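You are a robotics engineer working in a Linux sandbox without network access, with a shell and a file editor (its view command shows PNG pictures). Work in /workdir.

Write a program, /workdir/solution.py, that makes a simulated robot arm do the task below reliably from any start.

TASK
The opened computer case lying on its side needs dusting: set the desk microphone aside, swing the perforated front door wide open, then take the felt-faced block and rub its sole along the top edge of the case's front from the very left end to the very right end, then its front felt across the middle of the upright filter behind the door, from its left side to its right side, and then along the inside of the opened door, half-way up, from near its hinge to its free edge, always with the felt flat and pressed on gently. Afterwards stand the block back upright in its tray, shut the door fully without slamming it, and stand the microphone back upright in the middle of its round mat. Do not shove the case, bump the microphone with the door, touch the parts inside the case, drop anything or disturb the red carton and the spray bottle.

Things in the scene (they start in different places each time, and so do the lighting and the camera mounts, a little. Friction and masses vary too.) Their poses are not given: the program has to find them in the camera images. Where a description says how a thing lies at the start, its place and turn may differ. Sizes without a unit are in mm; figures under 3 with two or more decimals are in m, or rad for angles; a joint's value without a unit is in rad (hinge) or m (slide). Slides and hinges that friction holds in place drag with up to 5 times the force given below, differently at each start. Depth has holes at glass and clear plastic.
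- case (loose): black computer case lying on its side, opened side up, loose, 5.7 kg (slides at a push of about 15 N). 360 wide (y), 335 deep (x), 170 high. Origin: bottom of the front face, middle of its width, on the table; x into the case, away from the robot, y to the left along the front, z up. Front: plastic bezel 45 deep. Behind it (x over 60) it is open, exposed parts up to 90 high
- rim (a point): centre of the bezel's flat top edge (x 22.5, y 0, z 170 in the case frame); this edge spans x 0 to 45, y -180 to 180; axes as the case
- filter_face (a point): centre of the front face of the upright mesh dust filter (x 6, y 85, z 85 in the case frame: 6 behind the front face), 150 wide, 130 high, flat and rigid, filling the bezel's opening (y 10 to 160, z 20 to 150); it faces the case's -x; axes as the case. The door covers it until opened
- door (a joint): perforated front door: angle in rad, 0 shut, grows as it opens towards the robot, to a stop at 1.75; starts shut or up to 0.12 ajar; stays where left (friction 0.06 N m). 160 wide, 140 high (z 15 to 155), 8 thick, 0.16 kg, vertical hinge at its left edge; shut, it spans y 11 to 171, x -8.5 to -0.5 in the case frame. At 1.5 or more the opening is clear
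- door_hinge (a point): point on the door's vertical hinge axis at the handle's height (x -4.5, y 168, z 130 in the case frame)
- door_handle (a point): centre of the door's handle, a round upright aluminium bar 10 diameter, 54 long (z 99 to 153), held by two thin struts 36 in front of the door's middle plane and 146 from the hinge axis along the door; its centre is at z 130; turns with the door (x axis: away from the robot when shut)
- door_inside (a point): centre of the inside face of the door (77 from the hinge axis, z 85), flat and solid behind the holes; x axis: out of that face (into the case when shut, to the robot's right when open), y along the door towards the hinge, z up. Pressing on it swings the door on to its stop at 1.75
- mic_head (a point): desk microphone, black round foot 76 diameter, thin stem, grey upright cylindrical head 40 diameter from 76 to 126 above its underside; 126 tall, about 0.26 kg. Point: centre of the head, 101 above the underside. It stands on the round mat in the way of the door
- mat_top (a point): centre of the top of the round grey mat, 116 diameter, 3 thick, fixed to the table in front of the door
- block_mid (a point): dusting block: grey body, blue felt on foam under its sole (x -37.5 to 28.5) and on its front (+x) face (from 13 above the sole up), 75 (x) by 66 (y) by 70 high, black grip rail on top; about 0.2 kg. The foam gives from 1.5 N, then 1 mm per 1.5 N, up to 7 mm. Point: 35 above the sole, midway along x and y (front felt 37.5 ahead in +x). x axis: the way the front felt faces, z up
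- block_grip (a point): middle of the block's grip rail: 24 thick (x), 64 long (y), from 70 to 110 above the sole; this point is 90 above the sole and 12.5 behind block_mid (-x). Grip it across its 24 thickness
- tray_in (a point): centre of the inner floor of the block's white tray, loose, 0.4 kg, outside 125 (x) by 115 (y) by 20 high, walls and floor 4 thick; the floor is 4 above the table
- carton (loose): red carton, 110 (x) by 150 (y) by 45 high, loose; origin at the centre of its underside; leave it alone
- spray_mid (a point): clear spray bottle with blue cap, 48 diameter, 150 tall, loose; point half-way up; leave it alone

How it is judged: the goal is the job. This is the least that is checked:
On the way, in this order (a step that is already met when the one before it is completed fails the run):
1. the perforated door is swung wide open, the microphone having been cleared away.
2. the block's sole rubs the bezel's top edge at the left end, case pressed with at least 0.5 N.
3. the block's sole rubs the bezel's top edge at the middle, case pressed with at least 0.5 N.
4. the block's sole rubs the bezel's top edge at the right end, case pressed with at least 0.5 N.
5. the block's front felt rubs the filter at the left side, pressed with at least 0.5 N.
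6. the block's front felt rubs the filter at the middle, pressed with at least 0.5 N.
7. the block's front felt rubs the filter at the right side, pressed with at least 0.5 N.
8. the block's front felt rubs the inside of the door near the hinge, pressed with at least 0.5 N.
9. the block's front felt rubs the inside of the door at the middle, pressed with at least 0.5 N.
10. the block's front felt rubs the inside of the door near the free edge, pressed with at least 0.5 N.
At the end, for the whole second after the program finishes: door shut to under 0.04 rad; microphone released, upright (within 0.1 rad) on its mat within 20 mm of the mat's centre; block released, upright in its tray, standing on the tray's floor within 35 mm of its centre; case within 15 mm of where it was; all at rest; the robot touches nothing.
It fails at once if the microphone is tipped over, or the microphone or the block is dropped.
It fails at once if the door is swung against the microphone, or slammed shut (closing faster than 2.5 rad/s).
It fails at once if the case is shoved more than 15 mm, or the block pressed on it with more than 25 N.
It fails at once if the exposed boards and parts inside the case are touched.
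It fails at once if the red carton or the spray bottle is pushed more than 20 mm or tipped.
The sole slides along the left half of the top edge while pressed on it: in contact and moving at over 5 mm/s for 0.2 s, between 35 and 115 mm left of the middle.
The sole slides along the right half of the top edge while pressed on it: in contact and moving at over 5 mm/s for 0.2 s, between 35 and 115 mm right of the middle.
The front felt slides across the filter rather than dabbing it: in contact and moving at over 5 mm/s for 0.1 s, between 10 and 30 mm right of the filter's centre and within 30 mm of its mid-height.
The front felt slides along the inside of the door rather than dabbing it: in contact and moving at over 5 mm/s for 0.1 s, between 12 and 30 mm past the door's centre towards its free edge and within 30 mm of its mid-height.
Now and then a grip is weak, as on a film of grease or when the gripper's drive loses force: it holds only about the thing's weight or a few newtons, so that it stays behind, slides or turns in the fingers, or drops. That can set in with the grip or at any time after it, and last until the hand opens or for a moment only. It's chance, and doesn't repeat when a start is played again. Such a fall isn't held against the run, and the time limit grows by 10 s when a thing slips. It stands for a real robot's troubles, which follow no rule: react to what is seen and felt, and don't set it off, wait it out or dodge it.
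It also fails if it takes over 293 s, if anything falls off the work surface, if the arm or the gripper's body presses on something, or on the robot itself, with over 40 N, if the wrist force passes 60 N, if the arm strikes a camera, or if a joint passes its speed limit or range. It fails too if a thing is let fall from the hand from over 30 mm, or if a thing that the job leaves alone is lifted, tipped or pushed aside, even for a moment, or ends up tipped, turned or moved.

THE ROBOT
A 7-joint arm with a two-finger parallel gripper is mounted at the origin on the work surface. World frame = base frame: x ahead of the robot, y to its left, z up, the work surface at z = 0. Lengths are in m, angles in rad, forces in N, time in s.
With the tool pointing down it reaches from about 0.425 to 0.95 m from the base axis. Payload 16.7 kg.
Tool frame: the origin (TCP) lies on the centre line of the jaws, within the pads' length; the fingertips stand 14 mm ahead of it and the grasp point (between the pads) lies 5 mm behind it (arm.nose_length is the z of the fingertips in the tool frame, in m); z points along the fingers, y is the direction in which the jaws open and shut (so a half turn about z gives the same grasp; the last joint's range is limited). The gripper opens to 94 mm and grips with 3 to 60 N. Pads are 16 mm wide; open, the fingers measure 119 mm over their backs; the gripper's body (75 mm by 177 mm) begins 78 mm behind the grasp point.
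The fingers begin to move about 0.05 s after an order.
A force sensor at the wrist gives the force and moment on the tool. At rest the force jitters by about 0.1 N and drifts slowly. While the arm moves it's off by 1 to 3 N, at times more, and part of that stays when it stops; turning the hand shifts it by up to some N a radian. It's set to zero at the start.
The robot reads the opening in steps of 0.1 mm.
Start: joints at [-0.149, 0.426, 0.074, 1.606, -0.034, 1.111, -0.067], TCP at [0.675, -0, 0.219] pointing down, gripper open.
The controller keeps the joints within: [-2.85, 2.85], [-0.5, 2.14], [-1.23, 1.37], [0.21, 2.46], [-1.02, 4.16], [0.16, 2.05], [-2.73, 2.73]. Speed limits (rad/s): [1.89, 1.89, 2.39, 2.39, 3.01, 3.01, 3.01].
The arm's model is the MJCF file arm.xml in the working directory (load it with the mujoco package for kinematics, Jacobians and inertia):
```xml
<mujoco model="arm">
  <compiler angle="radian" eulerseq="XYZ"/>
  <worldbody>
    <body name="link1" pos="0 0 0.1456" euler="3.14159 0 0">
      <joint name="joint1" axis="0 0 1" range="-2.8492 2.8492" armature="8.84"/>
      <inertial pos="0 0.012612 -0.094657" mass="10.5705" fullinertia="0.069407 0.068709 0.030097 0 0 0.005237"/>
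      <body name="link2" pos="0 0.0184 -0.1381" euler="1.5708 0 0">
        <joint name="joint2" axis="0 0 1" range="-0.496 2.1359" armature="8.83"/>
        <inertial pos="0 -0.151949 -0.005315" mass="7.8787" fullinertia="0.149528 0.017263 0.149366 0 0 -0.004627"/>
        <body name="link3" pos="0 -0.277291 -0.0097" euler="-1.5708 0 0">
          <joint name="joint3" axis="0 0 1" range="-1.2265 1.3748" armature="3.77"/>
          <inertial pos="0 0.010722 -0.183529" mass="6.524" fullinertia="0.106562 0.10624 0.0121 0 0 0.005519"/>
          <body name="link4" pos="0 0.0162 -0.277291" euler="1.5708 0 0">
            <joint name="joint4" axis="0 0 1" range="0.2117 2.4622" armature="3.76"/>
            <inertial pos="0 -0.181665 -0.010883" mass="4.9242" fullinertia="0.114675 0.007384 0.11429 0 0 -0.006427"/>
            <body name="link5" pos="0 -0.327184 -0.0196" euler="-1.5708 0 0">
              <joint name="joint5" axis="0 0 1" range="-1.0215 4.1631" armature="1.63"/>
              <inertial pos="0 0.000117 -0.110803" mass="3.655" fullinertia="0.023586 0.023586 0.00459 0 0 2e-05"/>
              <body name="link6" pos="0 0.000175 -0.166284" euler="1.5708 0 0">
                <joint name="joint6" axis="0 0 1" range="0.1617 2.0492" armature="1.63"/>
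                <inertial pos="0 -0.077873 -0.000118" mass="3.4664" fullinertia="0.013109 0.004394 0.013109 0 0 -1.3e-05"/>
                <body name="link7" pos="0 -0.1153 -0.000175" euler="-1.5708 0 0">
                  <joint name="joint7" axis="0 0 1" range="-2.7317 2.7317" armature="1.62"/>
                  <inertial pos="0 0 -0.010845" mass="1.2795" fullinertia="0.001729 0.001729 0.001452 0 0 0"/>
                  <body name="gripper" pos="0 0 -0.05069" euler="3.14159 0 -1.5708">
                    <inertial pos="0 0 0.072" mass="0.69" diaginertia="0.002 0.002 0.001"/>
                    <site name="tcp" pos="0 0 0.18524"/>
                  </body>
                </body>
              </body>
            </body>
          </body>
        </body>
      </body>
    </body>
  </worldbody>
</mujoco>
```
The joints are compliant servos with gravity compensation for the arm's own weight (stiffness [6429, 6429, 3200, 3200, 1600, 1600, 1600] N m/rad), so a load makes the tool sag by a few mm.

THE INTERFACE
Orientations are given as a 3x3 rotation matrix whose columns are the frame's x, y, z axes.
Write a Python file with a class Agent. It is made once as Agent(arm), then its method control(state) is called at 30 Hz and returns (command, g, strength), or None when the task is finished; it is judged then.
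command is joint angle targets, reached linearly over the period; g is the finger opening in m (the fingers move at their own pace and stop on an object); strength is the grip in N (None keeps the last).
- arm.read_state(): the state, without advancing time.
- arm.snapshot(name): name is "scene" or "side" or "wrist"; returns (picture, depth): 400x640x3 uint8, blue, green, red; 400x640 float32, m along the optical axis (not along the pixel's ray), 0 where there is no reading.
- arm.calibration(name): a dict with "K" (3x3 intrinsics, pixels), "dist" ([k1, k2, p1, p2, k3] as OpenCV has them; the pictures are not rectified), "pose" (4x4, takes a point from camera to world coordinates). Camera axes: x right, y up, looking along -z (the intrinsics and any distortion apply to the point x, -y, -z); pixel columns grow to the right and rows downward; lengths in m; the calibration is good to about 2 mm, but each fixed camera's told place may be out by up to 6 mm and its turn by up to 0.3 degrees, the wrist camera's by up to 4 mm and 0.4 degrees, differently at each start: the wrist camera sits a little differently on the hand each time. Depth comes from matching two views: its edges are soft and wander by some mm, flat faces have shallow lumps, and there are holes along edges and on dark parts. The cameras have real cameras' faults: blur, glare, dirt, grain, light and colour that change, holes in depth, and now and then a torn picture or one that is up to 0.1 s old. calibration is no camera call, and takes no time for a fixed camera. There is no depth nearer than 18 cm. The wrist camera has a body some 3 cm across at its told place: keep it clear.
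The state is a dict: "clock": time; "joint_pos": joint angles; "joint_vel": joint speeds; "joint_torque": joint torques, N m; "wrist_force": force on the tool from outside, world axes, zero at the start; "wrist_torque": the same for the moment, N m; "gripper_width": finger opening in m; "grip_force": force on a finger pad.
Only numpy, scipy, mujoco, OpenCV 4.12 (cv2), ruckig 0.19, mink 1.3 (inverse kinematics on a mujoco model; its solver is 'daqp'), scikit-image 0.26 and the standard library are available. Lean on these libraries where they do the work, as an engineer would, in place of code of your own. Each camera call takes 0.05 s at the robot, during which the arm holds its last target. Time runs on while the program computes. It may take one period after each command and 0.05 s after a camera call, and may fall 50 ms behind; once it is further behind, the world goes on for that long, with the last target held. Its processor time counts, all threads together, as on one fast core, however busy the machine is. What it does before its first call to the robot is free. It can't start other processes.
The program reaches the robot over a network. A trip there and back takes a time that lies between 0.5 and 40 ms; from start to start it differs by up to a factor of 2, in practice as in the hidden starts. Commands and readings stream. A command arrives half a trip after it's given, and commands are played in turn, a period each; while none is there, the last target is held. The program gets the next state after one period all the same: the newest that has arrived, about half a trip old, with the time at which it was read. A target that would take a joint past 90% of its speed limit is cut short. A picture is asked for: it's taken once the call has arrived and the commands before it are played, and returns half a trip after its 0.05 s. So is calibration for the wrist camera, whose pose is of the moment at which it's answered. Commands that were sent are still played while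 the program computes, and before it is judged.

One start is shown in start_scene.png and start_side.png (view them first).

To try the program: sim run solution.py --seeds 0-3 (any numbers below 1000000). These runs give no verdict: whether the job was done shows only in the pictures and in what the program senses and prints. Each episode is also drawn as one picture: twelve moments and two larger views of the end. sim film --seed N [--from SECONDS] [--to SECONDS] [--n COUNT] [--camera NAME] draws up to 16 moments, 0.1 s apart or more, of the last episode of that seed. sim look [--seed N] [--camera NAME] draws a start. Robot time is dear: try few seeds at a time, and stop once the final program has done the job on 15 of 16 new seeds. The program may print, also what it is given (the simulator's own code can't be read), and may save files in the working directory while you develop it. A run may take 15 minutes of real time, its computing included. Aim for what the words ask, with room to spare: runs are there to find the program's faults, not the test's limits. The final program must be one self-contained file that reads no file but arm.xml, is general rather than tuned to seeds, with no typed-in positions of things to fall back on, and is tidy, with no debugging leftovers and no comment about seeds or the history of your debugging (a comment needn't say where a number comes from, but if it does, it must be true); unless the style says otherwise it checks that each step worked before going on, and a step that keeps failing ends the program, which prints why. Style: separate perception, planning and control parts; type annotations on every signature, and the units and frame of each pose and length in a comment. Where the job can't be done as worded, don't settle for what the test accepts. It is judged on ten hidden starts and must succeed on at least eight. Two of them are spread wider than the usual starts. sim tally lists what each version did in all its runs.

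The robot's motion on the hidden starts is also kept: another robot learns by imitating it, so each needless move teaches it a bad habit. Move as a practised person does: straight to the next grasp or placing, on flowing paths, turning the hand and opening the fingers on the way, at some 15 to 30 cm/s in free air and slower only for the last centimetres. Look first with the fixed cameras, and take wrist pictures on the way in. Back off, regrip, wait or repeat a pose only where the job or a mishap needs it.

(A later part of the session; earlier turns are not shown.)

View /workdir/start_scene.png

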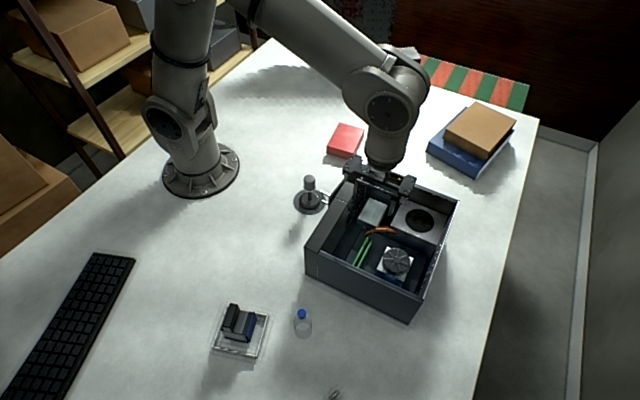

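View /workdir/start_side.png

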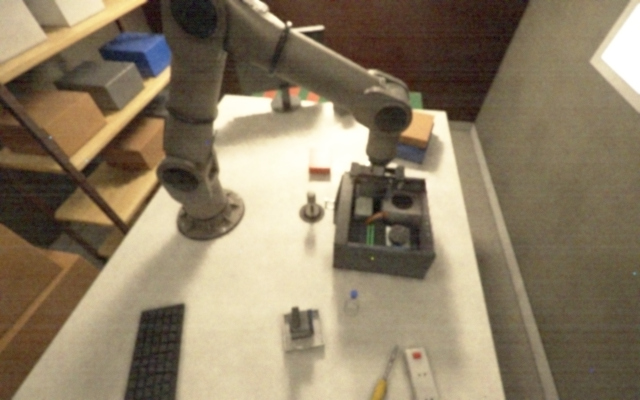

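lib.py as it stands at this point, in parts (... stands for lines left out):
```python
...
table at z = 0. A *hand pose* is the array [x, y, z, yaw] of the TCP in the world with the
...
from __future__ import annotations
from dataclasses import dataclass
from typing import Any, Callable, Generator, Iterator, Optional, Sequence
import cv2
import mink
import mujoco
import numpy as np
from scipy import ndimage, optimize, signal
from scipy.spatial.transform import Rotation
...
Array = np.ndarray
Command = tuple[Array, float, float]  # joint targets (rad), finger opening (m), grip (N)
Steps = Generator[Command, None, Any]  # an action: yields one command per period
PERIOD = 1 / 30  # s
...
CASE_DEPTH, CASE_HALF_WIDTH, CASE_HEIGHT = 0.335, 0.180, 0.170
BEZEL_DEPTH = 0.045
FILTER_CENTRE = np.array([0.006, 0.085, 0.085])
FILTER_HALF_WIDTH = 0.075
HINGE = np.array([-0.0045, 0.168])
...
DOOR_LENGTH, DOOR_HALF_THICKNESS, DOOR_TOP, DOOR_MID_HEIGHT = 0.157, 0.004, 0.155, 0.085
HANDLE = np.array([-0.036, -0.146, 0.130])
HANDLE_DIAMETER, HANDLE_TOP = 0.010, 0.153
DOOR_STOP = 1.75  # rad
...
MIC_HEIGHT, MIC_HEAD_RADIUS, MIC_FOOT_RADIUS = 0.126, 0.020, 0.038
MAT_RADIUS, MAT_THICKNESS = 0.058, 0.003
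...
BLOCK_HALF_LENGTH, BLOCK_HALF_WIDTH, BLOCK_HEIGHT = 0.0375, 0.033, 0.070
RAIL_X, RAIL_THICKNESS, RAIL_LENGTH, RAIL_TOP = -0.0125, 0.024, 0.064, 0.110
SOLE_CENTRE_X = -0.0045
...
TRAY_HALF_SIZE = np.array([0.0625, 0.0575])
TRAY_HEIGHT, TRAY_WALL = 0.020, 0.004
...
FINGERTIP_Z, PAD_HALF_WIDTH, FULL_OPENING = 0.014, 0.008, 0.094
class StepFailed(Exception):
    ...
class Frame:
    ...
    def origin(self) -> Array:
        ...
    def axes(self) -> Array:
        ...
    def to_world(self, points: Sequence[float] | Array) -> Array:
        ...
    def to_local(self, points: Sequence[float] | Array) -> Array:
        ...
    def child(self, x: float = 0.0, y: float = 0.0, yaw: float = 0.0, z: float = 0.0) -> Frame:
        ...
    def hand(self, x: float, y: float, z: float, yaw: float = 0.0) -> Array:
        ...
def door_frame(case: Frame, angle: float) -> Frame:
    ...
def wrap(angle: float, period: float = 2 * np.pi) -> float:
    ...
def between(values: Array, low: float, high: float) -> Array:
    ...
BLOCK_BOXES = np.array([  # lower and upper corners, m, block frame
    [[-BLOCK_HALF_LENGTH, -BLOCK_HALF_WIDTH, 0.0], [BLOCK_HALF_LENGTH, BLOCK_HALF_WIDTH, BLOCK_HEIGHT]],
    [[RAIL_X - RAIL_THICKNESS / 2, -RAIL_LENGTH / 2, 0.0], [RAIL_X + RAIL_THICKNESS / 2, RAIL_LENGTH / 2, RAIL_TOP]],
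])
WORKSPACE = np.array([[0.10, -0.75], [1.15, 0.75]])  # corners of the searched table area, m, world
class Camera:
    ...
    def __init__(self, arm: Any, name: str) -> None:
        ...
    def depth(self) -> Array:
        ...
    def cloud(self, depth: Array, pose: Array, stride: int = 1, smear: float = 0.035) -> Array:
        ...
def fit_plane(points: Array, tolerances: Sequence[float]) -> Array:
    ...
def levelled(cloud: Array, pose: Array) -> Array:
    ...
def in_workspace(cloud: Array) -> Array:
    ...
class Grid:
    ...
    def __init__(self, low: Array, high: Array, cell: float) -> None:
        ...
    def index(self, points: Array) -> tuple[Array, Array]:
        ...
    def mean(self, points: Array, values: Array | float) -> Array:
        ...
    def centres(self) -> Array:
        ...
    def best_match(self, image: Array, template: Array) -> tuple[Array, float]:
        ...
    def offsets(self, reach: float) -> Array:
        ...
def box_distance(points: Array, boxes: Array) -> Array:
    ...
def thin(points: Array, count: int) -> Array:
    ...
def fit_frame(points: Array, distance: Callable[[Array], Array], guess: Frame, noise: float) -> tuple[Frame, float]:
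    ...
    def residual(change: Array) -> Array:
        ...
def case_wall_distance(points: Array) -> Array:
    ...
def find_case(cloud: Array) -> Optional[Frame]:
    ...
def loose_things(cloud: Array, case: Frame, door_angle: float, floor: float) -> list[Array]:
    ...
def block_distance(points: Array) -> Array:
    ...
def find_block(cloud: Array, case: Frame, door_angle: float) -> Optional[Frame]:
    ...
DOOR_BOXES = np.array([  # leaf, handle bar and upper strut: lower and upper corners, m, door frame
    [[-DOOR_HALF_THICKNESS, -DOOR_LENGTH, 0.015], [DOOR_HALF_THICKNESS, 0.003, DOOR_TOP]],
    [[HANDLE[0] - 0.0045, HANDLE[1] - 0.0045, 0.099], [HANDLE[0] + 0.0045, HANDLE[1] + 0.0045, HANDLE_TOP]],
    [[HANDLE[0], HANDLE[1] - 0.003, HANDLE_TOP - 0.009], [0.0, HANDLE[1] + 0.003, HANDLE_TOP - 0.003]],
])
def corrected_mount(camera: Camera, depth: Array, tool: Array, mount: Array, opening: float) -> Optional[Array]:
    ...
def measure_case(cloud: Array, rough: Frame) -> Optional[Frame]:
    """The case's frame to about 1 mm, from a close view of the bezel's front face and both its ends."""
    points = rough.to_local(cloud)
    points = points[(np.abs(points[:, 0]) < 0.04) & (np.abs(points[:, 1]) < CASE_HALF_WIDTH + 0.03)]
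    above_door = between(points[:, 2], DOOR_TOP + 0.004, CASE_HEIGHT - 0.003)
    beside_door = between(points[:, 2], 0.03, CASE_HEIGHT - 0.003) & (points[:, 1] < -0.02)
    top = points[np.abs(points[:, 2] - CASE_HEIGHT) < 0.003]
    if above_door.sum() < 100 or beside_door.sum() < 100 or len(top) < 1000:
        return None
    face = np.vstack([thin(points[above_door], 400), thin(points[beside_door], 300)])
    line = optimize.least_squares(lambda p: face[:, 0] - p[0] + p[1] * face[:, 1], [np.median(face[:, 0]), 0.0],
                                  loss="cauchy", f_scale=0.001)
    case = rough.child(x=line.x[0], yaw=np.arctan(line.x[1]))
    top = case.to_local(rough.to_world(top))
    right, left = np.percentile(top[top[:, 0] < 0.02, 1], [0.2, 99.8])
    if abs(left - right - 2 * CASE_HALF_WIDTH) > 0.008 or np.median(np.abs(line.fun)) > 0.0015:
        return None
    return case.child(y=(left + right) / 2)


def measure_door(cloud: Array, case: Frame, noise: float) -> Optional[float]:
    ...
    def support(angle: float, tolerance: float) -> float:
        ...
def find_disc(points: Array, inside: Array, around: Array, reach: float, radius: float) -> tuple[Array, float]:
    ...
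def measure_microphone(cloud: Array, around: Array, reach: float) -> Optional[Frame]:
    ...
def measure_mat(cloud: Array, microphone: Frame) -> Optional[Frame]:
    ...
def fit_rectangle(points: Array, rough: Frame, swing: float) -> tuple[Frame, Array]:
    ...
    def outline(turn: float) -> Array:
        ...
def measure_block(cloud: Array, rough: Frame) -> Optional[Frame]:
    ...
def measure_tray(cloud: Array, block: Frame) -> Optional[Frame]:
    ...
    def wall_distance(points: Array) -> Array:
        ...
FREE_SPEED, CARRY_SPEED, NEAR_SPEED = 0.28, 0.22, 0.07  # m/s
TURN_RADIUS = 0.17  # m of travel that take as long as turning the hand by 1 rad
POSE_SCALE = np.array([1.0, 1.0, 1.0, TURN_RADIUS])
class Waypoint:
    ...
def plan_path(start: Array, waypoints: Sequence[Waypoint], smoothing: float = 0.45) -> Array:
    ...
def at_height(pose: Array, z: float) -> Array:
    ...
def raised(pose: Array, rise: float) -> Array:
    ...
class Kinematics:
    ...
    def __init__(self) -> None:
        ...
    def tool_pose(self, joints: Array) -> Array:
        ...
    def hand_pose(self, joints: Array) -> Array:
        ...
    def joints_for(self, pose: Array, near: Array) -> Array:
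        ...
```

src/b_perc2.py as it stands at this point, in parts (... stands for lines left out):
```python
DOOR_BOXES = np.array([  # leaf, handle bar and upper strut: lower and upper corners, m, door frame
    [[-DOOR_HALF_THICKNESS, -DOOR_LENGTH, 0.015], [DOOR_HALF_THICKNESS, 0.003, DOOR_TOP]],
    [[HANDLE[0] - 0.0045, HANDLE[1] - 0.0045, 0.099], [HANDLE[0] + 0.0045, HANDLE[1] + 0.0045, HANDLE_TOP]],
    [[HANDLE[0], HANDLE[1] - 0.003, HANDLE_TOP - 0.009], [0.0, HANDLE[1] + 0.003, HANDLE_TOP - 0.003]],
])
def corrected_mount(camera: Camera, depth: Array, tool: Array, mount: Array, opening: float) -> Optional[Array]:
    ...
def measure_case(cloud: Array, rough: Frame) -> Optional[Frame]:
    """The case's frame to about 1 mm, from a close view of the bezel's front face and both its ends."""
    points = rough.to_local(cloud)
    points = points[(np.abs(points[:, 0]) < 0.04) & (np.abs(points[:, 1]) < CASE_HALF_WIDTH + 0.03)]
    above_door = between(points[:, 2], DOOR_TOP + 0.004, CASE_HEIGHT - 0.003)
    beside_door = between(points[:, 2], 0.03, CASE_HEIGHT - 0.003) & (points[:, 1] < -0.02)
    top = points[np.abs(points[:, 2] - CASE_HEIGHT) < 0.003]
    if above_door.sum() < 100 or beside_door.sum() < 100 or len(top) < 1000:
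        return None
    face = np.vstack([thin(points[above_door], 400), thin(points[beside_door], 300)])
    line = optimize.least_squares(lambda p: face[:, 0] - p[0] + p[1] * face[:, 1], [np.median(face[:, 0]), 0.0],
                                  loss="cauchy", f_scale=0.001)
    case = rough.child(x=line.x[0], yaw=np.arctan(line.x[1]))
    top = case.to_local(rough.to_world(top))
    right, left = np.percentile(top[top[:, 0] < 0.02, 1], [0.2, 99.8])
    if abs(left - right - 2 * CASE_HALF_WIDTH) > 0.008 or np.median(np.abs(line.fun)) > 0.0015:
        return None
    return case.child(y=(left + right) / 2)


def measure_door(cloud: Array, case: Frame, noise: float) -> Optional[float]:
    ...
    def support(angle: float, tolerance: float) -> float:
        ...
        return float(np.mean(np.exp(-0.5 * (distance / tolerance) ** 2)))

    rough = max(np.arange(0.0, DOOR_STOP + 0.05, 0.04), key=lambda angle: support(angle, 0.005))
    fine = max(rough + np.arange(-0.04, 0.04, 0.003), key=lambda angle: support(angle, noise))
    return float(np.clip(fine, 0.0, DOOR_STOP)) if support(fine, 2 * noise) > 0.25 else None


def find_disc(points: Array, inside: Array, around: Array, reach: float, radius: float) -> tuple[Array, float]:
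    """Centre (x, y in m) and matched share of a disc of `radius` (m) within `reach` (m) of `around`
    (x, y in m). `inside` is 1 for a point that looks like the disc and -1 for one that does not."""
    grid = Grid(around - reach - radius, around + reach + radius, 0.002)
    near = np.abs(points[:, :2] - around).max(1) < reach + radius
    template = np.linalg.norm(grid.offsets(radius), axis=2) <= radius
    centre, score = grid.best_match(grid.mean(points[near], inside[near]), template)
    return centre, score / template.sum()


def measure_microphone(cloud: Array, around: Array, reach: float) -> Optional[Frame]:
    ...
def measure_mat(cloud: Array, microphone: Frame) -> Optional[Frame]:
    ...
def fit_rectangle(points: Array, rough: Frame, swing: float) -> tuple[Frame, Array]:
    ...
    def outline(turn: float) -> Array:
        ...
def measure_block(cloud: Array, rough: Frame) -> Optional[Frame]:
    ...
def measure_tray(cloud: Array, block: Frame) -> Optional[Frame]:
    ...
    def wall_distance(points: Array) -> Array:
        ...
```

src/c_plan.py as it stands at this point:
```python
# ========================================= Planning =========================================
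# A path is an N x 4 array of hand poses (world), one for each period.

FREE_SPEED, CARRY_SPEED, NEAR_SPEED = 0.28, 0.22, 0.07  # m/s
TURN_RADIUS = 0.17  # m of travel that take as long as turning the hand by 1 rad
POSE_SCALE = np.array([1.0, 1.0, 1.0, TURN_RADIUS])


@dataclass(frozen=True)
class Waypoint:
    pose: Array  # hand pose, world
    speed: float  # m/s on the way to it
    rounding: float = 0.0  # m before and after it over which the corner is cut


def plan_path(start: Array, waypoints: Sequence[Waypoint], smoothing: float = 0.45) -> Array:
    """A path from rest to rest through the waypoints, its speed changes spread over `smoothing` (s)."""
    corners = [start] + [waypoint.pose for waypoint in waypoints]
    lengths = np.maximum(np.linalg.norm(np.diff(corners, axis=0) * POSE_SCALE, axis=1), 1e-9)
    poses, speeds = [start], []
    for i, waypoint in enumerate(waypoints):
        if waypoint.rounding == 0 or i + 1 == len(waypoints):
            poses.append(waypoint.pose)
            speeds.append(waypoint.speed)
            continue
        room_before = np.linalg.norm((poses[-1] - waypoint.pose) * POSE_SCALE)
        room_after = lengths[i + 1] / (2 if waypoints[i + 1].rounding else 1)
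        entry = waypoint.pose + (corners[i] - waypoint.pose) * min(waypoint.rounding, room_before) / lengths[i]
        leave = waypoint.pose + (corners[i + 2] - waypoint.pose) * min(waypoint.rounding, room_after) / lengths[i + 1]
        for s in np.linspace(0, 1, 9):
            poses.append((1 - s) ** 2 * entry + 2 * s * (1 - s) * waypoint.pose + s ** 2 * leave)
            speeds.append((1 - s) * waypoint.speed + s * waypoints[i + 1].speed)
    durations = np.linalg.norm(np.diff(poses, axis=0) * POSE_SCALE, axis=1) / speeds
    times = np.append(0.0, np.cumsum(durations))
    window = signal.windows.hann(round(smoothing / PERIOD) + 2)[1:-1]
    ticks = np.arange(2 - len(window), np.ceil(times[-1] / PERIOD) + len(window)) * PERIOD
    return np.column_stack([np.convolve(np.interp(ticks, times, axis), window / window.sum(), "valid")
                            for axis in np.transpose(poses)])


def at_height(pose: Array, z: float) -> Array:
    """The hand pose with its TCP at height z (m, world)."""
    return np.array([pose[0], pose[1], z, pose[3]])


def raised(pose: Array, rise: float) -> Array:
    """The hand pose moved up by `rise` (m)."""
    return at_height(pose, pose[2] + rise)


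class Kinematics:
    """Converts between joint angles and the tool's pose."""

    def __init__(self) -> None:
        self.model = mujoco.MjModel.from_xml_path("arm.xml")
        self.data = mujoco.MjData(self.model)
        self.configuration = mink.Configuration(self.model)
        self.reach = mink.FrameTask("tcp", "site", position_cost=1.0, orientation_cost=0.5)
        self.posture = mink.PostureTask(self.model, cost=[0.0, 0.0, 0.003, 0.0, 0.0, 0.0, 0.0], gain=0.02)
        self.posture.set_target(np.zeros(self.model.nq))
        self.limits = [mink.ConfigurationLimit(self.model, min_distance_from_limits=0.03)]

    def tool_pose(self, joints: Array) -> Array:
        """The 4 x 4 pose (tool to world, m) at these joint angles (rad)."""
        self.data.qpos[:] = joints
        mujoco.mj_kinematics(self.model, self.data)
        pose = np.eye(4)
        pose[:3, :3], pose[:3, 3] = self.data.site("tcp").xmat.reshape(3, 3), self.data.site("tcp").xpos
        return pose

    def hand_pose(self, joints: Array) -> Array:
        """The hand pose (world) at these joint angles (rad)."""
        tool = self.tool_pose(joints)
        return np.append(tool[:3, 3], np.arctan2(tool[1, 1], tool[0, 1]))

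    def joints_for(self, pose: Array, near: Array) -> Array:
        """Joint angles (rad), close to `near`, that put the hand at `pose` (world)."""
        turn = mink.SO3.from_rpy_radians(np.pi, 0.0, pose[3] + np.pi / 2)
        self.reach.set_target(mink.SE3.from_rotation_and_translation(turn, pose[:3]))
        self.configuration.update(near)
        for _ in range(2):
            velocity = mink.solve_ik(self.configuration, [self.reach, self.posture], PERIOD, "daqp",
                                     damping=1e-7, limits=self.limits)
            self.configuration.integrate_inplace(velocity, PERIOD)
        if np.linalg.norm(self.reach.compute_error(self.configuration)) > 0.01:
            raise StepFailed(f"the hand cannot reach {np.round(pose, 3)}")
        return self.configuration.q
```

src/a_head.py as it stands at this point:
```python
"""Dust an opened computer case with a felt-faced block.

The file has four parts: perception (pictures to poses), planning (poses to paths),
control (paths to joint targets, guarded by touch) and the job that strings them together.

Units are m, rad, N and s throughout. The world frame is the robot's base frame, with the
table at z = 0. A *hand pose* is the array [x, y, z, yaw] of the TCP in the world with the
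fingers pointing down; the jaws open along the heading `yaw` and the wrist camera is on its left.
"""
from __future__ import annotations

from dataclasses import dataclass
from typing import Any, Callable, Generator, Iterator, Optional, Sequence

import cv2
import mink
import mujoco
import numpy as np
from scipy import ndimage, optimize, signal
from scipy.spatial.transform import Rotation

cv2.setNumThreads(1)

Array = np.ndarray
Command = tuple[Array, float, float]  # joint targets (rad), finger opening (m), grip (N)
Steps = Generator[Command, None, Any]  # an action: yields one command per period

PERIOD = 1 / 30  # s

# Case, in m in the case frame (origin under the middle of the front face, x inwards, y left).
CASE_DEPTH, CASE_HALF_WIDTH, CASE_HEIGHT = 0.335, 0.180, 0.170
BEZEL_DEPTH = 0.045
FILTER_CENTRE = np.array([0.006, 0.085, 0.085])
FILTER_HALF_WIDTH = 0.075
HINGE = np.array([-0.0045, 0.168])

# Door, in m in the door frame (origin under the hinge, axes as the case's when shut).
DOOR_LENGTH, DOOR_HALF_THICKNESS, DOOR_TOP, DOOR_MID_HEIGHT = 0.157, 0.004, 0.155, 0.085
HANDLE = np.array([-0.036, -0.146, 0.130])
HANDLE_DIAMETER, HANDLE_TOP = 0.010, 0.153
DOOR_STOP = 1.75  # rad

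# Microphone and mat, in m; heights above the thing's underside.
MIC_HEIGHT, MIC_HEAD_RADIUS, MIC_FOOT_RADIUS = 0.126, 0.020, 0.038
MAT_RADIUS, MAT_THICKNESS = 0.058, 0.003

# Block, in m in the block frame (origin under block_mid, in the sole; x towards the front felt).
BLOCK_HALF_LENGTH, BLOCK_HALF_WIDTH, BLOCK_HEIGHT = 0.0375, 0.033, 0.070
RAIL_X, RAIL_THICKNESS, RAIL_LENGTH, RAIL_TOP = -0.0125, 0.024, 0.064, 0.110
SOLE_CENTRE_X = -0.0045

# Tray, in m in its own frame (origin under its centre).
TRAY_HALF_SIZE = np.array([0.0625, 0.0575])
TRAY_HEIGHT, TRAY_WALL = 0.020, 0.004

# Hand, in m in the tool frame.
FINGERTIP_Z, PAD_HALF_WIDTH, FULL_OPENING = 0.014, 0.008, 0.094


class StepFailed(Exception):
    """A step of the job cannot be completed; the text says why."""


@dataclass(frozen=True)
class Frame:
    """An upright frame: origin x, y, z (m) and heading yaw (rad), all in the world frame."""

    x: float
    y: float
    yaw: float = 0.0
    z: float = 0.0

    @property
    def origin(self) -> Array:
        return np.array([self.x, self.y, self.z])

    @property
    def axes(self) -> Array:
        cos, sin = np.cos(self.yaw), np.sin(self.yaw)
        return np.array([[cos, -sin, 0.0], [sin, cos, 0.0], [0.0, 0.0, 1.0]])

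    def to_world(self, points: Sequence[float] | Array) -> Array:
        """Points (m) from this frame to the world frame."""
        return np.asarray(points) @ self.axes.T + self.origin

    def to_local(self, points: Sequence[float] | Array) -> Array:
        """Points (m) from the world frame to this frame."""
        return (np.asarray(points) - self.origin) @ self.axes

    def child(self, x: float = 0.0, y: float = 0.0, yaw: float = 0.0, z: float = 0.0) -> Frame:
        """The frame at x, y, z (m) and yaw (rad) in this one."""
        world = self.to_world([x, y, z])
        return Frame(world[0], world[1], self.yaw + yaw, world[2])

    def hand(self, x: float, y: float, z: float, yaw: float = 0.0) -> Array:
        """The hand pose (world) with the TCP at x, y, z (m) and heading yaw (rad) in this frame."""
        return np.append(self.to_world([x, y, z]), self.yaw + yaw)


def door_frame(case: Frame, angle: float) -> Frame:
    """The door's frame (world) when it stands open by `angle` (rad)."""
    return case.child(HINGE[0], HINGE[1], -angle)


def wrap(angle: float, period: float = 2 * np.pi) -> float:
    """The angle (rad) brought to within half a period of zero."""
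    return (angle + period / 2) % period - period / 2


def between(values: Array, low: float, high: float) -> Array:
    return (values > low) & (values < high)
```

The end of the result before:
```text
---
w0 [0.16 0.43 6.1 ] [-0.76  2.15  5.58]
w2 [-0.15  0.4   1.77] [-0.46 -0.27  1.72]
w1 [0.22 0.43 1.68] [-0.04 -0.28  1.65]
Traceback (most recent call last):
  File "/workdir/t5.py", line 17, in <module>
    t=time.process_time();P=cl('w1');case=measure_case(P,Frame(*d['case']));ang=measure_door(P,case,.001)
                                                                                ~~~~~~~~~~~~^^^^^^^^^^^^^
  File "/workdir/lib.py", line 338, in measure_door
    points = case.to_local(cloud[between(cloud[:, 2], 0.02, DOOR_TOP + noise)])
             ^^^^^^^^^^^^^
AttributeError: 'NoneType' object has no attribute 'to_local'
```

```bash
cd /workdir; sed -i 's/^    if abs(left - right - 2/    print("DBG",above_door.sum(),beside_door.sum(),left-right,np.median(np.abs(line.fun)))\n&/; s/^    if above_door.sum() < 100/    print("DBG",above_door.sum(),beside_door.sum(),len(top))\n&/' lib.py; python t5.py 2>&1 | head
```

```text
---
w0 [0.16 0.43 6.1 ] [-0.76  2.15  5.58]
w2 [-0.15  0.4   1.77] [-0.46 -0.27  1.72]
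w1 [0.22 0.43 1.68] [-0.04 -0.28  1.65]
DBG 1431 6907 16143
DBG 1431 6907 0.3515751814513657 0.00036106035673666274
Traceback (most recent call last):
  File "/workdir/t5.py", line 17, in <module>
    t=time.process_time();P=cl('w1');case=measure_case(P,Frame(*d['case']));ang=measure_door(P,case,.001)
                                                                                ~~~~~~~~~~~~^^^^^^^^^^^^^
```

```bash
cd /workdir; sed -i 's/2 \* CASE_HALF_WIDTH) > 0.008/2 * CASE_HALF_WIDTH) > 0.015/' lib.py; OMP_NUM_THREADS=1 python t5.py 2>&1
```

```text
---
w0 [0.16 0.43 6.1 ] [-0.76  2.15  5.58]
w2 [-0.15  0.4   1.77] [-0.46 -0.27  1.72]
w1 [0.22 0.43 1.68] [-0.04 -0.28  1.65]
DBG 1431 6907 16143
DBG 1431 6907 0.3515751814513657 0.00036106035673666274
0.05421807100000009
case [553.99 -41.24   0.    15.74] door 0.011000000000000044 mic [-114.85   60.31    2.46] mat [-117.74   67.36    3.  ]
handle [ -39.51  -26.79  -12.73 -148.9  -145.9  -142.91  149.47  151.94  153.86]
w0 mic None
w0 rim x [ 0.98 44.91]
w0 handle [ -37.3   -27.18  -12.76 -148.17 -144.63 -142.07  147.04  151.48  153.48]
0.04170860600000004 block [ 429.09 -366.15    3.51  303.39] [ 427.39 -363.04  323.39] tray [ 417.96 -365.65    4.    218.3 ]
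 rail [-23.04  -1.94 -29.29  29.35 107.67 111.64]  body [-34.69  35.61 -30.28  29.89  67.8   71.86]
---
w0 [ 2.73 -0.45  3.3 ] [2.42 2.02 2.96]
w2 [ 2.72 -0.29 -0.11] [ 2.76  0.13 -0.13]
w1 [ 2.91 -0.24 -0.15] [ 2.97  0.16 -0.17]
DBG 1654 6988 17745
DBG 1654 6988 0.3512777807071755 0.0003330743143143478
0.048339299
case [592.52  -7.98   0.   -86.8 ] door 0.07300000000000004 mic [-116.05   56.63    2.44] mat [-112.98   55.89    3.  ]
handle [ -39.44  -25.38  -12.52 -149.29 -146.4  -143.22  149.48  151.75  153.87]
w0 mic None
w0 rim x [ 1.   43.66]
w0 handle [ -37.72  -27.58  -12.67 -148.75 -145.17 -142.41  147.03  151.66  153.49]
0.03712213399999997 block [481.38 501.31   3.66 220.18] [479.97 510.45 180.18] tray [483.28 493.02   4.   279.87]
 rail [-23.1   -2.32 -28.94  29.3  107.71 111.55]  body [-35.26  35.61 -29.79  29.93  67.78  71.77]
---
w0 [1.68 2.94 6.25] [6.03 6.15 7.72]
w2 [ 1.92  3.34 -0.05] [ 1.64  2.97 -0.12]
w1 [ 2.14  3.24 -0.27] [ 1.85  2.84 -0.35]
DBG 1525 6236 20362
DBG 1525 6236 0.3524947359624815 0.0003555920883355412
0.05574647200000005
case [516.35 111.62   0.    90.18] door 0.039000000000000035 mic [-117.48   70.96    2.76] mat [-119.66   80.19    3.  ]
handle [ -39.32  -26.69  -12.35 -149.05 -146.49 -143.67  150.07  152.11  153.94]
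w0 mic None
w0 rim x [ 2.44 44.53]
w0 handle [ -33.42  -23.19  -12.47 -150.72 -147.72 -143.83  147.38  151.87  153.68]
0.039694525000000036 block [ 406.97 -486.98    3.58  -33.48] [ 406.33 -487.98  -28.48] tray [ 412.2  -488.5     4.   -142.39]
 rail [-23.06  -2.15 -29.87  29.39 107.46 111.66]  body [-35.34  35.79 -29.83  30.29  67.99  71.81]
---
w0 [ 3.31 -0.61  2.59] [3.42 0.69 2.52]
w2 [ 3.11 -0.53 -0.96] [ 2.88 -1.65 -0.94]
w1 [ 2.9  -0.64 -1.38] [ 2.72 -1.76 -1.33]
DBG 1592 6001 21306
DBG 1592 6001 0.354375489801661 0.00031887415629215047
0.05628658200000003
case [603.76  60.84   0.   -94.96] door 0.09700000000000006 mic [-110.57   74.      3.21] mat [-111.29   70.92    3.  ]
handle [ -39.26  -27.69  -12.69 -150.22 -147.17 -143.16  150.58  152.9   154.66]
w0 mic None
w0 rim x [ 1.04 43.59]
w0 handle [ -40.29  -28.78  -12.62 -149.55 -146.35 -143.24  150.29  153.01  155.12]
0.04151971599999982 block [ 451.06  417.82    4.29 -255.22] [ 451.85  417.76 -235.22] tray [ 459.16  411.36    4.   -275.01]
 rail [-23.17  -1.82 -29.55  29.96 107.65 111.93]  body [-34.82  36.21 -30.41  30.04  67.76  71.83]
```

```bash
cd /workdir; python - <<'E'
s=open('src/b_perc2.py').read()
s=s.replace("abs(left - right - 2 * CASE_HALF_WIDTH) > 0.008","abs(left - right - 2 * CASE_HALF_WIDTH) > 0.016")
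s=s.replace('''def find_disc(''','''def measure_front(cloud: Array, rough: Frame) -> Optional[tuple[Frame, float]]:
    """The case's frame and the door's angle (rad); the handle settles the case's sideways place."""
    case = measure_case(cloud, rough)
    angle = None if case is None else measure_door(cloud, case, 0.001)
    if angle is None:
        return None
    door = door_frame(case, angle)
    points = door.to_local(cloud[between(cloud[:, 2], HANDLE_TOP - 0.007, HANDLE_TOP + 0.004)])
    strut = points[between(points[:, 0], HANDLE[0] - 0.008, -0.012) & (np.abs(points[:, 1] - HANDLE[1]) < 0.015)]
    if len(strut) >= 30:
        case = case.child(y=np.percentile(strut[:, 1], [10, 50, 90]).mean() - HANDLE[1])
    return case, angle


def find_disc(''')
s+='''def measure_hold(cloud: Array, expected: Frame) -> Optional[Array]:
    """How the held block departs from its `expected` frame: [shift along its y (m), rise (m), roll
    about its x (rad)], from the part of its top that shows beside the front finger."""
    points = expected.to_local(cloud)
    points = points[between(points[:, 0], 0.004, 0.030) & (np.abs(points[:, 1]) < 0.06)
                    & between(points[:, 2], BLOCK_HEIGHT - 0.03, BLOCK_HEIGHT + 0.02)]
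    if len(points) < 150:
        return None
    a, b, c = fit_plane(points, (0.02, 0.005, 0.002))
    top = points[np.abs(points[:, 2] - points[:, :2] @ [a, b] - c) < 0.002]
    edge = np.percentile(top[:, 1], 98)
    return np.array([edge - BLOCK_HALF_WIDTH, a * top[:, 0].mean() + c - BLOCK_HEIGHT, np.arctan(b)])


def find_microphone(cloud: Array, case: Frame, door_angle: float) -> Optional[Frame]:
    """The frame under the upright microphone to about 1 cm."""
    heads = [thing for thing in loose_things(cloud, case, door_angle, 0.055)
             if abs(np.percentile(thing[:, 2], 95) - MIC_HEIGHT) < 0.01
             and np.ptp(np.percentile(thing[:, :2], [3, 97], axis=0), axis=0).max() < 2 * MIC_HEAD_RADIUS + 0.015]
    if not heads:
        return None
    head = max(heads, key=len)
    return Frame(*np.median(head[head[:, 2] > MIC_HEIGHT - 0.015, :2], axis=0))


class Eyes:
    """The three cameras, as sources of clouds."""

    def __init__(self, arm: Any, tool_pose: Callable[[Array], Array]) -> None:
        self.arm, self.tool_pose = arm, tool_pose
        self.fixed = [Camera(arm, "scene"), Camera(arm, "side")]
        self.wrist = Camera(arm, "wrist")
        self.mount = np.linalg.inv(self.tool()) @ self.wrist.told_pose  # 4 x 4, camera to tool
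        self.mount_corrected = False

    def tool(self) -> Array:
        """The tool's present pose (4 x 4, tool to world)."""
        return self.tool_pose(self.arm.read_state()["joint_pos"])

    def overview(self) -> Array:
        """The table as the two fixed cameras see it."""
        clouds = []
        for camera in self.fixed:
            depth = camera.depth()
            cloud = camera.cloud(depth, levelled(camera.cloud(depth, camera.told_pose, 4), camera.told_pose))
            clouds.append(cloud[in_workspace(cloud)])
        return np.vstack(clouds)

    def close_up(self) -> Array:
        """What the wrist camera sees; the first picture also corrects the camera's mount."""
        depth, tool = self.wrist.depth(), self.tool()
        if not self.mount_corrected:
            mount = corrected_mount(self.wrist, depth, tool, self.mount, self.arm.read_state()["gripper_width"])
            if mount is None:
                return np.empty((0, 3))
            self.mount, self.mount_corrected = mount, True
        return self.wrist.cloud(depth, tool @ self.mount)


'''
open('src/b_perc2.py','w').write(s)

s=open('src/c_plan.py').read()
a=s.index('    durations = ');b=s.index('def at_height')
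s=s[:a]+'''    return timed(np.array(poses), np.linalg.norm(np.diff(poses, axis=0) * POSE_SCALE, axis=1) / speeds, smoothing)


def timed(values: Array, durations: Array, smoothing: float) -> Array:
    """One row a period, running through the rows of `values` with `durations` (s) between them."""
    times = np.append(0.0, np.cumsum(durations))
    window = signal.windows.hann(round(smoothing / PERIOD) + 2)[1:-1]
    ticks = np.arange(2 - len(window), np.ceil(times[-1] / PERIOD) + len(window)) * PERIOD
    return np.column_stack([np.convolve(np.interp(ticks, times, axis), window / window.sum(), "valid")
                            for axis in values.T])


'''+s[b:]
s=s.replace('''class Kinematics:''','''def plan_hop(start: Array, goal: Array, height: float, speed: float) -> list[Waypoint]:
    """An arch from one hand pose to another, crossing with the TCP at `height` (m, world)."""
    if np.linalg.norm(goal[:2] - start[:2]) < 0.004:
        return [Waypoint(goal, speed)]
    corners = [Waypoint(at_height(end, height), speed, min(0.08, 0.6 * (height - end[2])))
               for end in (start, goal) if end[2] < height - 0.003]
    return corners + [Waypoint(goal, speed)]


def plan_landing(start: Array, goal: Array, height: float, speed: float) -> list[Waypoint]:
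    """An arch as plan_hop's that comes down the last of the way slowly."""
    return plan_hop(start, raised(goal, 0.014), height, speed) + [Waypoint(goal, NEAR_SPEED)]


def handle_pose(case: Frame, angle: float) -> Array:
    """The hand pose that holds the handle, jaws along the door, with the door at `angle` (rad)."""
    return door_frame(case, angle).hand(HANDLE[0], HANDLE[1], HANDLE[2] - 0.003, np.pi / 2)


def plan_swing(case: Frame, start: float, goal: float) -> Array:
    """The path of the handle from one door angle to another (rad), slow for its last part."""
    easing = np.copysign(min(0.05, abs(goal - start)), goal - start)
    angles = np.array([start, goal - easing, goal])
    rates = np.array([1.1, 0.15])  # rad/s
    return np.array([handle_pose(case, angle) for angle in timed(angles[:, None], np.abs(np.diff(angles)) / rates, 0.6)[:, 0]])


def clear_of_the_work(case: Frame, places: Array) -> Array:
    """Whether a microphone at each place (x, y, z in m, world) is out of the door's and the block's way."""
    local = case.to_local(places)
    return (local[..., 1] < -0.07) | (np.linalg.norm(local[..., :2] - HINGE, axis=-1) > 0.27)


def plan_free_spot(cloud: Array, case: Frame, start: Frame, radius: float) -> Optional[Frame]:
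    """The nearest free place on the table, clear of the work, for a thing of `radius` (m) now at `start`."""
    grid = Grid(*WORKSPACE, 0.008)
    others = cloud[between(cloud[:, 2], 0.013, CASE_HEIGHT + 0.01)]
    others = others[np.linalg.norm(others[:, :2] - start.origin[:2], axis=1) > radius + 0.012]
    taken = np.zeros(grid.shape, int)
    np.add.at(taken, grid.index(others), 1)
    room = ndimage.distance_transform_edt(taken < 2) * grid.cell - radius
    places = np.dstack([grid.centres(), np.zeros(grid.shape)])
    allowed = (clear_of_the_work(case, places) & (case.to_local(places)[..., 0] < -radius - 0.05)
               & between(np.linalg.norm(places, axis=2), 0.38, 0.8) & (room > 0.025))
    cost = np.linalg.norm(places - start.origin, axis=2) + 3 * np.maximum(0.05 - room, 0.0)
    return Frame(*places[allowed][cost[allowed].argmin(), :2]) if allowed.any() else None


@dataclass(frozen=True)
class Stroke:
    """A straight rub; its hand poses (world) are those at which the felt just meets the surface."""

    name: str
    start: Array
    end: Array
    into: Array  # unit vector into the surface, world, padded to a hand pose's length
    force: float  # N
    speed: float  # m/s
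    lead_in: list[Waypoint]  # from the end of the stroke before to just short of this one's start


def plan_strokes(case: Frame, rail_offset: float) -> list[Stroke]:
    """The three rubs, for a block whose middle is `rail_offset` (m) to the left of the TCP."""
    def holding(frame: Frame, x: float, y: float, sole: float) -> Array:
        """The hand pose that puts the block's origin at x, y, `sole` (m) in the frame, facing its x."""
        return frame.hand(x + RAIL_X, y - rail_offset, sole + BLOCK_GRIP_HEIGHT)

    rim_x, rim_y = BEZEL_DEPTH / 2 - SOLE_CENTRE_X / 2, CASE_HALF_WIDTH - 0.010
    rim = Stroke("top edge", holding(case, rim_x, rim_y, CASE_HEIGHT), holding(case, rim_x, -rim_y, CASE_HEIGHT),
                 np.array([0.0, 0.0, -1.0, 0.0]), 4.5, 0.12, [])

    sole = FILTER_CENTRE[2] - 0.038
    x, half_run = FILTER_CENTRE[0] - BLOCK_HALF_LENGTH, FILTER_HALF_WIDTH - BLOCK_HALF_WIDTH - 0.004
    left, right = FILTER_CENTRE[1] + half_run, FILTER_CENTRE[1] - half_run
    mesh = Stroke("filter", holding(case, x, left, sole), holding(case, x, right, sole),
                  np.append(case.axes[:, 0], 0.0), 4.5, 0.06,
                  [Waypoint(holding(case, rim_x - 0.015, -rim_y + 0.015, CASE_HEIGHT + 0.018), CARRY_SPEED, 0.02),
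                   Waypoint(holding(case, x - 0.045, left - 0.04, CASE_HEIGHT + 0.018), CARRY_SPEED, 0.07),
                   Waypoint(holding(case, x - 0.035, left - 0.004, sole), CARRY_SPEED, 0.02)])

    facing = door_frame(case, DOOR_STOP).child(x=DOOR_HALF_THICKNESS, yaw=np.pi)  # y: from the hinge outwards
    near, far = BLOCK_HALF_WIDTH + 0.008, DOOR_LENGTH - BLOCK_HALF_WIDTH + 0.008
    door = Stroke("door", holding(facing, -BLOCK_HALF_LENGTH, near, sole), holding(facing, -BLOCK_HALF_LENGTH, far, sole),
                  np.append(facing.axes[:, 0], 0.0), 3.8, 0.06,
                  [Waypoint(holding(case, x - 0.035, right + 0.005, sole), 0.15, 0.02),
                   Waypoint(holding(facing, -BLOCK_HALF_LENGTH - 0.03, near + 0.012, sole), CARRY_SPEED, 0.02)])
    return [rim, mesh, door]


class Kinematics:''')
s=s.replace("FREE_SPEED, CARRY_SPEED, NEAR_SPEED = 0.28, 0.22, 0.07  # m/s","""FREE_SPEED, CARRY_SPEED, NEAR_SPEED, CREEP_SPEED = 0.28, 0.24, 0.045, 0.008  # m/s
CLEAR_HEIGHT = 0.205  # m, world: with the TCP this high the fingertips pass over everything
MIC_GRIP_HEIGHT, BLOCK_GRIP_HEIGHT = 0.105, 0.087  # m of the TCP above the held thing's underside""")
open('src/c_plan.py','w').write(s)
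E
cat > src/d_ctrl.py <<'E'
# ========================================== Control ==========================================

DOWN = np.array([0.0, 0.0, -1.0, 0.0])  # direction, world, padded to a hand pose's length


class Mishap(Exception):
    """Something went wrong that another try may put right; the text says what."""


class Hand:
    """Moves the hand along paths and watches the wrist force and the fingers meanwhile."""

    def __init__(self, kinematics: Kinematics, state: dict[str, Any]) -> None:
        self.kinematics, self.state = kinematics, state
        self.joints = np.array(state["joint_pos"])  # last target, rad
        self.pose = kinematics.hand_pose(self.joints)  # last target, world
        self.velocity = np.zeros(4)  # of the target, hand pose per period
        self.opening, self.grip = FULL_OPENING, 20.0  # m, N
        self.held_width: Optional[float] = None  # m, while something is held
        self.forces: deque[Array] = deque(maxlen=8)  # N, world
        self.baseline = np.zeros(3)  # N, world: what the sensor reads without contact

    def sense(self, state: dict[str, Any]) -> None:
        self.state = state
        self.forces.append(np.array(state["wrist_force"]))

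    def tare(self) -> None:
        self.baseline = np.mean(list(self.forces)[-5:], axis=0)

    def force(self, samples: int = 2) -> Array:
        """The contact force on the hand (N, world), averaged over the last samples."""
        return np.mean(list(self.forces)[-samples:], axis=0) - self.baseline

    def pressing(self, direction: Array, samples: int = 2) -> float:
        """How hard (N) the hand presses along `direction` (unit vector, world)."""
        return float(-self.force(samples) @ direction[:3])

    @property
    def width(self) -> float:
        """The gap between the fingers (m)."""
        return self.state["gripper_width"]

    def command(self, pose: Array) -> Command:
        """The command for the next period that takes the hand to `pose` (world)."""
        self.joints = self.kinematics.joints_for(pose, self.joints)
        self.pose, self.velocity = pose, pose - self.pose
        return self.joints, self.opening, self.grip

    def stay(self, periods: int) -> Steps:
        for _ in range(periods):
            yield self.command(self.pose)

    def brake(self) -> Steps:
        """Come to rest from the present velocity."""
        velocity = self.velocity
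        periods = int(np.linalg.norm(velocity * POSE_SCALE) / (2.0 * PERIOD ** 2))
        for i in range(periods):
            yield self.command(self.pose + velocity * (periods - i) / (periods + 1))

    def step(self, pose: Array) -> Steps:
        """One period's move to `pose` (world), unless the held thing has left the fingers."""
        if self.held_width is not None and self.width < self.held_width - 0.005:
            self.held_width = None
            yield from self.brake()
            raise Mishap("it slipped out of the fingers")
        yield self.command(pose)

    def move(self, waypoints: Sequence[Waypoint], opening: Optional[float] = None) -> Steps:
        """Move through free air, setting the fingers to `opening` (m) on the way."""
        path = plan_path(self.pose, waypoints)
        self.tare()
        for pose in path:
            if opening is not None and (opening > self.opening or pose[2] > path[:, 2].max() - 0.01):
                self.opening = opening
            if np.linalg.norm(self.force()) > 14.0:
                raise Mishap("the hand ran into something")
            yield from self.step(pose)

    def land(self, waypoints: Sequence[Waypoint], direction: Array, force: float, overtravel: float) -> Steps:
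        """Move to where a surface is expected, and on along `direction` (unit vector, world) by at most
        `overtravel` (m), until it is pressed with `force` (N). Returns how far (m) beyond that was."""
        goal = waypoints[-1].pose
        self.tare()
        near = False
        for pose in plan_path(self.pose, waypoints):
            if not near and np.linalg.norm(pose[:3] - goal[:3]) < 0.006:
                near = True
                self.tare()
            if self.pressing(direction) > (force + 1.0 if near else force + 4.0):
                return float((self.pose - goal) @ direction)
            if np.linalg.norm(self.force()) > 14.0:
                raise Mishap("the hand ran into something")
            yield from self.step(pose)
        while self.pressing(direction) < force:
            if (self.pose - goal) @ direction > overtravel:
                raise Mishap("no surface was felt where one should be")
            yield from self.step(self.pose + direction * CREEP_SPEED * PERIOD)
        return float((self.pose - goal) @ direction)

    def rub(self, stroke: Stroke) -> Steps:
        """Slide from the present contact to the stroke's end, keeping the felt pressed on with its force."""
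        depth = (self.pose - stroke.start) @ stroke.into
        give, pressures = 0.0, []
        for pose in plan_path(self.pose, [Waypoint(stroke.end + depth * stroke.into, stroke.speed)], 0.35):
            pressures.append(self.pressing(stroke.into))
            give = np.clip(give + 0.0012 * (stroke.force - pressures[-1]) * PERIOD, -0.002, 0.003)
            if np.linalg.norm(self.force()) > 12.0:
                raise Mishap(f"the block caught on the {stroke.name}")
            yield from self.step(pose + give * stroke.into)
        if ndimage.uniform_filter1d(pressures, 9).min() < 1.5:
            raise Mishap(f"the felt came off the {stroke.name}")

    def swing(self, path: Array) -> Steps:
        """Lead the handle along its path, yielding along the door, until the end or the door's stop."""
        give = np.zeros(4)
        for i, pose in enumerate(path):
            along = np.array([np.cos(pose[3]), np.sin(pose[3]), 0.0, 0.0])
            across = np.array([-along[1], along[0], 0.0, 0.0])
            load = -self.pressing(along)
            give += along * 0.0004 * (load - np.clip(load, -1.5, 1.5)) * PERIOD
            if abs(self.pressing(across)) > 6.0 and np.linalg.norm(pose - path[-1]) < 0.03:
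                return
            if np.linalg.norm(self.force()) > 14.0:
                raise Mishap("the door is stuck")
            yield from self.step(pose + give)

    def grasp(self, thickness: float, grip: float) -> Steps:
        """Close the fingers with `grip` (N) on something `thickness` (m) thick."""
        self.tare()
        self.opening, self.grip = 0.0, grip
        widths: deque[float] = deque(maxlen=3)
        for _ in range(45):
            yield self.command(self.pose)
            widths.append(self.width)
            if len(widths) == 3 and np.ptp(widths) < 0.0003 and self.state["grip_force"] > 0.7 * grip:
                break
        if abs(self.width - thickness) > 0.004:
            raise Mishap(f"the fingers closed to {self.width * 1000:.0f} mm, not {thickness * 1000:.0f} mm")
        self.held_width = self.width

    def release(self, opening: float) -> Steps:
        """Open the fingers to `opening` (m), waiting only until they are clear of what they held."""
        clear = min(self.width + 0.010, opening - 0.002)
        self.opening, self.held_width = opening, None
        for _ in range(30):
            yield self.command(self.pose)
            if self.width > clear:
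                return


E
cat > src/e_job.py <<'E'
# ========================================== The job ==========================================

TRIES = 4
MIC_OPENING, HANDLE_OPENING, BLOCK_OPENING = 0.066, 0.036, 0.050  # m between the fingers
MIC_GRIP, HANDLE_GRIP, BLOCK_GRIP = 35.0, 20.0, 55.0  # N


class Job:
    """The steps of the task. All frames are in the world frame."""

    def __init__(self, eyes: Eyes, hand: Hand) -> None:
        self.eyes, self.hand = eyes, hand

    def run(self) -> Steps:
        hand = self.hand
        overview = self.eyes.overview()
        rough = find_case(overview)
        self.block = find_block(overview, rough, 0.05)
        yield from hand.move([Waypoint(rough.hand(-0.018, 0.02, 0.25, np.pi / 2), FREE_SPEED)])
        yield from hand.stay(2)
        cloud = self.eyes.close_up()
        self.case, self.door = measure_front(cloud, rough)
        case = self.case
        mic = measure_microphone(cloud, case.to_world([-0.12, 0.08, 0])[:2], 0.08)
        self.mat = measure_mat(cloud, mic)
        spot = plan_free_spot(overview, case, mic, MIC_FOOT_RADIUS)
        print(case, self.door, case.to_local(spot.origin))
        yield from self.carry(mic, spot)
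        yield from self.swing(DOOR_STOP - 0.012)
        print('door', measure_door(self.eyes.overview(), case, 0.003))
        yield from hand.move(plan_hop(hand.pose, self.block.hand(RAIL_X, 0, CLEAR_HEIGHT), CLEAR_HEIGHT, FREE_SPEED), 0.08)
        yield from hand.stay(2)
        cloud = self.eyes.close_up()
        block = measure_block(cloud, self.block)
        tray = measure_tray(cloud, block)
        goal = block.hand(RAIL_X, 0, BLOCK_GRIP_HEIGHT)
        yield from hand.move([Waypoint(raised(goal, 0.06), FREE_SPEED, 0.03), Waypoint(raised(goal, 0.014), 0.2), Waypoint(goal, NEAR_SPEED)], BLOCK_OPENING)
        yield from hand.grasp(RAIL_THICKNESS, BLOCK_GRIP)
        self.hold()
        high = CASE_HEIGHT + 0.03 + BLOCK_GRIP_HEIGHT
        for stroke in plan_strokes(case, 0.0):
            short = stroke.start - 0.012 * stroke.into
            way = stroke.lead_in + [Waypoint(short, 0.12)] if stroke.lead_in else plan_hop(hand.pose, short, high, CARRY_SPEED)
            print(stroke.name, hand.state['clock'], (yield from hand.land(way + [Waypoint(stroke.start + 0.0015 * stroke.into, 0.03)], stroke.into, stroke.force - 1.0, 0.008)))
            yield from hand.rub(stroke)
            self.hold()
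        back = hand.pose - 0.022 * stroke.into + [0, 0, 0.01, 0]
        way = [Waypoint(back, 0.15, 0.015)] + plan_landing(back, tray.hand(RAIL_X, 0, BLOCK_GRIP_HEIGHT), high, CARRY_SPEED)
        print('tray', (yield from hand.land(way, DOWN, 1.5, 0.008)))
        yield from hand.release(BLOCK_OPENING)
        yield from hand.move(plan_hop(hand.pose, at_height(handle_pose(case, DOOR_STOP), 0.215), 0.215, FREE_SPEED), 0.07)
        yield from hand.stay(2)
        self.door = measure_door(self.eyes.close_up(), case, 0.001)
        print('door', self.door)
        yield from self.swing(-0.006)
        yield from hand.move(plan_hop(hand.pose, spot.hand(0, 0, CLEAR_HEIGHT, case.yaw + np.pi / 2), CLEAR_HEIGHT, FREE_SPEED), 0.08)
        yield from hand.stay(2)
        cloud = self.eyes.close_up()
        print('door', measure_door(cloud, case, 0.001))
        mic = measure_microphone(cloud, spot.origin[:2], 0.05)
        print('mic', mic.origin - spot.origin)
        yield from self.carry(mic, self.mat)
        yield from hand.move([Waypoint(at_height(hand.pose, CLEAR_HEIGHT), FREE_SPEED)])
        yield from hand.stay(2)
        cloud = self.eyes.close_up()
        print('mic', measure_microphone(cloud, self.mat.origin[:2], 0.05).origin - self.mat.origin, 'door', measure_door(cloud, case, 0.001))

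    def hold(self):
        cloud = self.eyes.close_up()
        x, y, z, yaw = self.hand.kinematics.hand_pose(self.eyes.arm.read_state()['joint_pos'])
        print('hold', measure_hold(cloud, Frame(x, y, yaw, z).child(x=-RAIL_X, z=-BLOCK_GRIP_HEIGHT)))

    def carry(self, mic, spot):
        hand = self.hand
        yaw = self.case.yaw + np.pi / 2
        goal = mic.hand(0, 0, MIC_GRIP_HEIGHT, yaw)
        yield from hand.move([Waypoint(raised(goal, 0.085), FREE_SPEED, 0.04), Waypoint(raised(goal, 0.014), 0.2), Waypoint(goal, NEAR_SPEED)], MIC_OPENING)
        yield from hand.grasp(2 * MIC_HEAD_RADIUS, MIC_GRIP)
        print('land', (yield from hand.land(plan_landing(hand.pose, spot.hand(0, 0, MIC_GRIP_HEIGHT, yaw), MIC_GRIP_HEIGHT + 0.04, 0.18), DOWN, 1.5, 0.008)))
        yield from hand.release(MIC_OPENING)

    def swing(self, angle):
        hand = self.hand
        yield from hand.move(plan_landing(hand.pose, handle_pose(self.case, self.door), CLEAR_HEIGHT, FREE_SPEED), HANDLE_OPENING)
        yield from hand.grasp(HANDLE_DIAMETER, HANDLE_GRIP)
        yield from hand.swing(plan_swing(self.case, self.door, angle))
        print('give', hand.pose - handle_pose(self.case, angle))
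        yield from hand.release(HANDLE_OPENING)
        self.door = angle


class Agent:
    def __init__(self, arm: Any) -> None:
        self.arm, self.kinematics = arm, Kinematics()
        self.hand: Optional[Hand] = None
        self.steps: Iterator[Command] = iter(())

    def control(self, state: dict[str, Any]) -> Optional[Command]:
        if self.hand is None:
            self.hand = Hand(self.kinematics, state)
            self.steps = Job(Eyes(self.arm, self.kinematics.tool_pose), self.hand).run()
        self.hand.sense(state)
        try:
            return next(self.steps, None)
        except StepFailed as failure:
            print(f"Stopped: {failure}")
            return None
E
sed -i 's/^from dataclasses import dataclass/from collections import deque\nfrom dataclasses import dataclass/' src/a_head.py
cat > dev_tail.py <<'E'


import pickle as _p, time as _t, traceback as _tb
np.set_printoptions(precision=4,suppress=True,linewidth=150)
class _Arm:
    def __init__(s,arm): s.a=arm;s.snaps=[];s.cal={}
    def read_state(s): return s.a.read_state()
    def calibration(s,n): s.cal[n]=s.a.calibration(n);return s.cal[n]
    def snapshot(s,n):
        r=s.a.snapshot(n);s.snaps.append((n,r,s.a.read_state()));return r
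_Base=Agent
class Agent(_Base):
    def __init__(s,arm):
        s.w=_Arm(arm);super().__init__(s.w);s.log=[]
    def control(s,st):
        try: r=super().control(st)
        except Exception: print(_tb.format_exc());r=None
        g=s.steps;names=[]
        while getattr(g,'gi_code',None): names.append(g.gi_code.co_name);g=g.gi_yieldfrom
        s.log.append((st,s.hand.pose.copy(),s.hand.baseline.copy(),s.hand.opening,s.hand.grip,'/'.join(names)))
        if r is None:
            f=f'data/run_{_t.time():.3f}.pkl';print(f,'end',st['clock'])
            _p.dump(dict(log=s.log,snaps=s.w.snaps,cal=s.w.cal),open(f,'wb'))
        return r
E
cat > build.sh <<'E'
cat src/a_head.py src/b_perc.py src/b_perc2.py src/c_plan.py src/d_ctrl.py src/e_job.py > solution.py
cat solution.py dev_tail.py > dev.py
E
sh build.sh; time sim run dev.py --seeds 0
```

```text
seed 0: ran (44.58 s, 0.38 s of it while the program computed)
  peaks (forces smoothed over 0.04 s; joint_speed as a share of its limit): {'wrist_N': 46.88, 'joint_speed': 0.47}
  printed:
    Frame(x=np.float64(0.6038075464125069), y=np.float64(0.059810600950005836), yaw=np.float64(-0.09573678129892298), z=np.float64(0.0)) 0.09700000000000006 [-0.1944 -0.0245  0.    ]
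    land -0.004256110832862772
    give [ 0.0002  0.0002  0.     -0.    ]
    door 1.71
    hold [-0.0028  0.0014 -0.0229]
    top edge 13.8917 -0.0003156837417730429
    hold [-0.0026  0.0013 -0.0179]
    filter 19.7333 0.0002666666666666779
    hold [-0.0026  0.0012 -0.0177]
    door 24.175 -7.985451253696868e-05
    hold [-0.0027  0.0013 -0.0164]
    tray -0.00036895280145927967
    door 1.747
    give [ 0.0002  0.0002  0.     -0.001 ]
    door 0.0
    mic [-0.0025 -0.0007  0.0005]
    land -0.0007408244907734229
    mic [-0.0009 -0.0009  0.0001] door 0.0
    data/run_1799214852.720.pkl end 43.125
seed 0 drawn, picture: /workdir/pics/film_29_0.png
1 run

real	0m27.526s
user	0m0.033s
sys	0m0.000s
```

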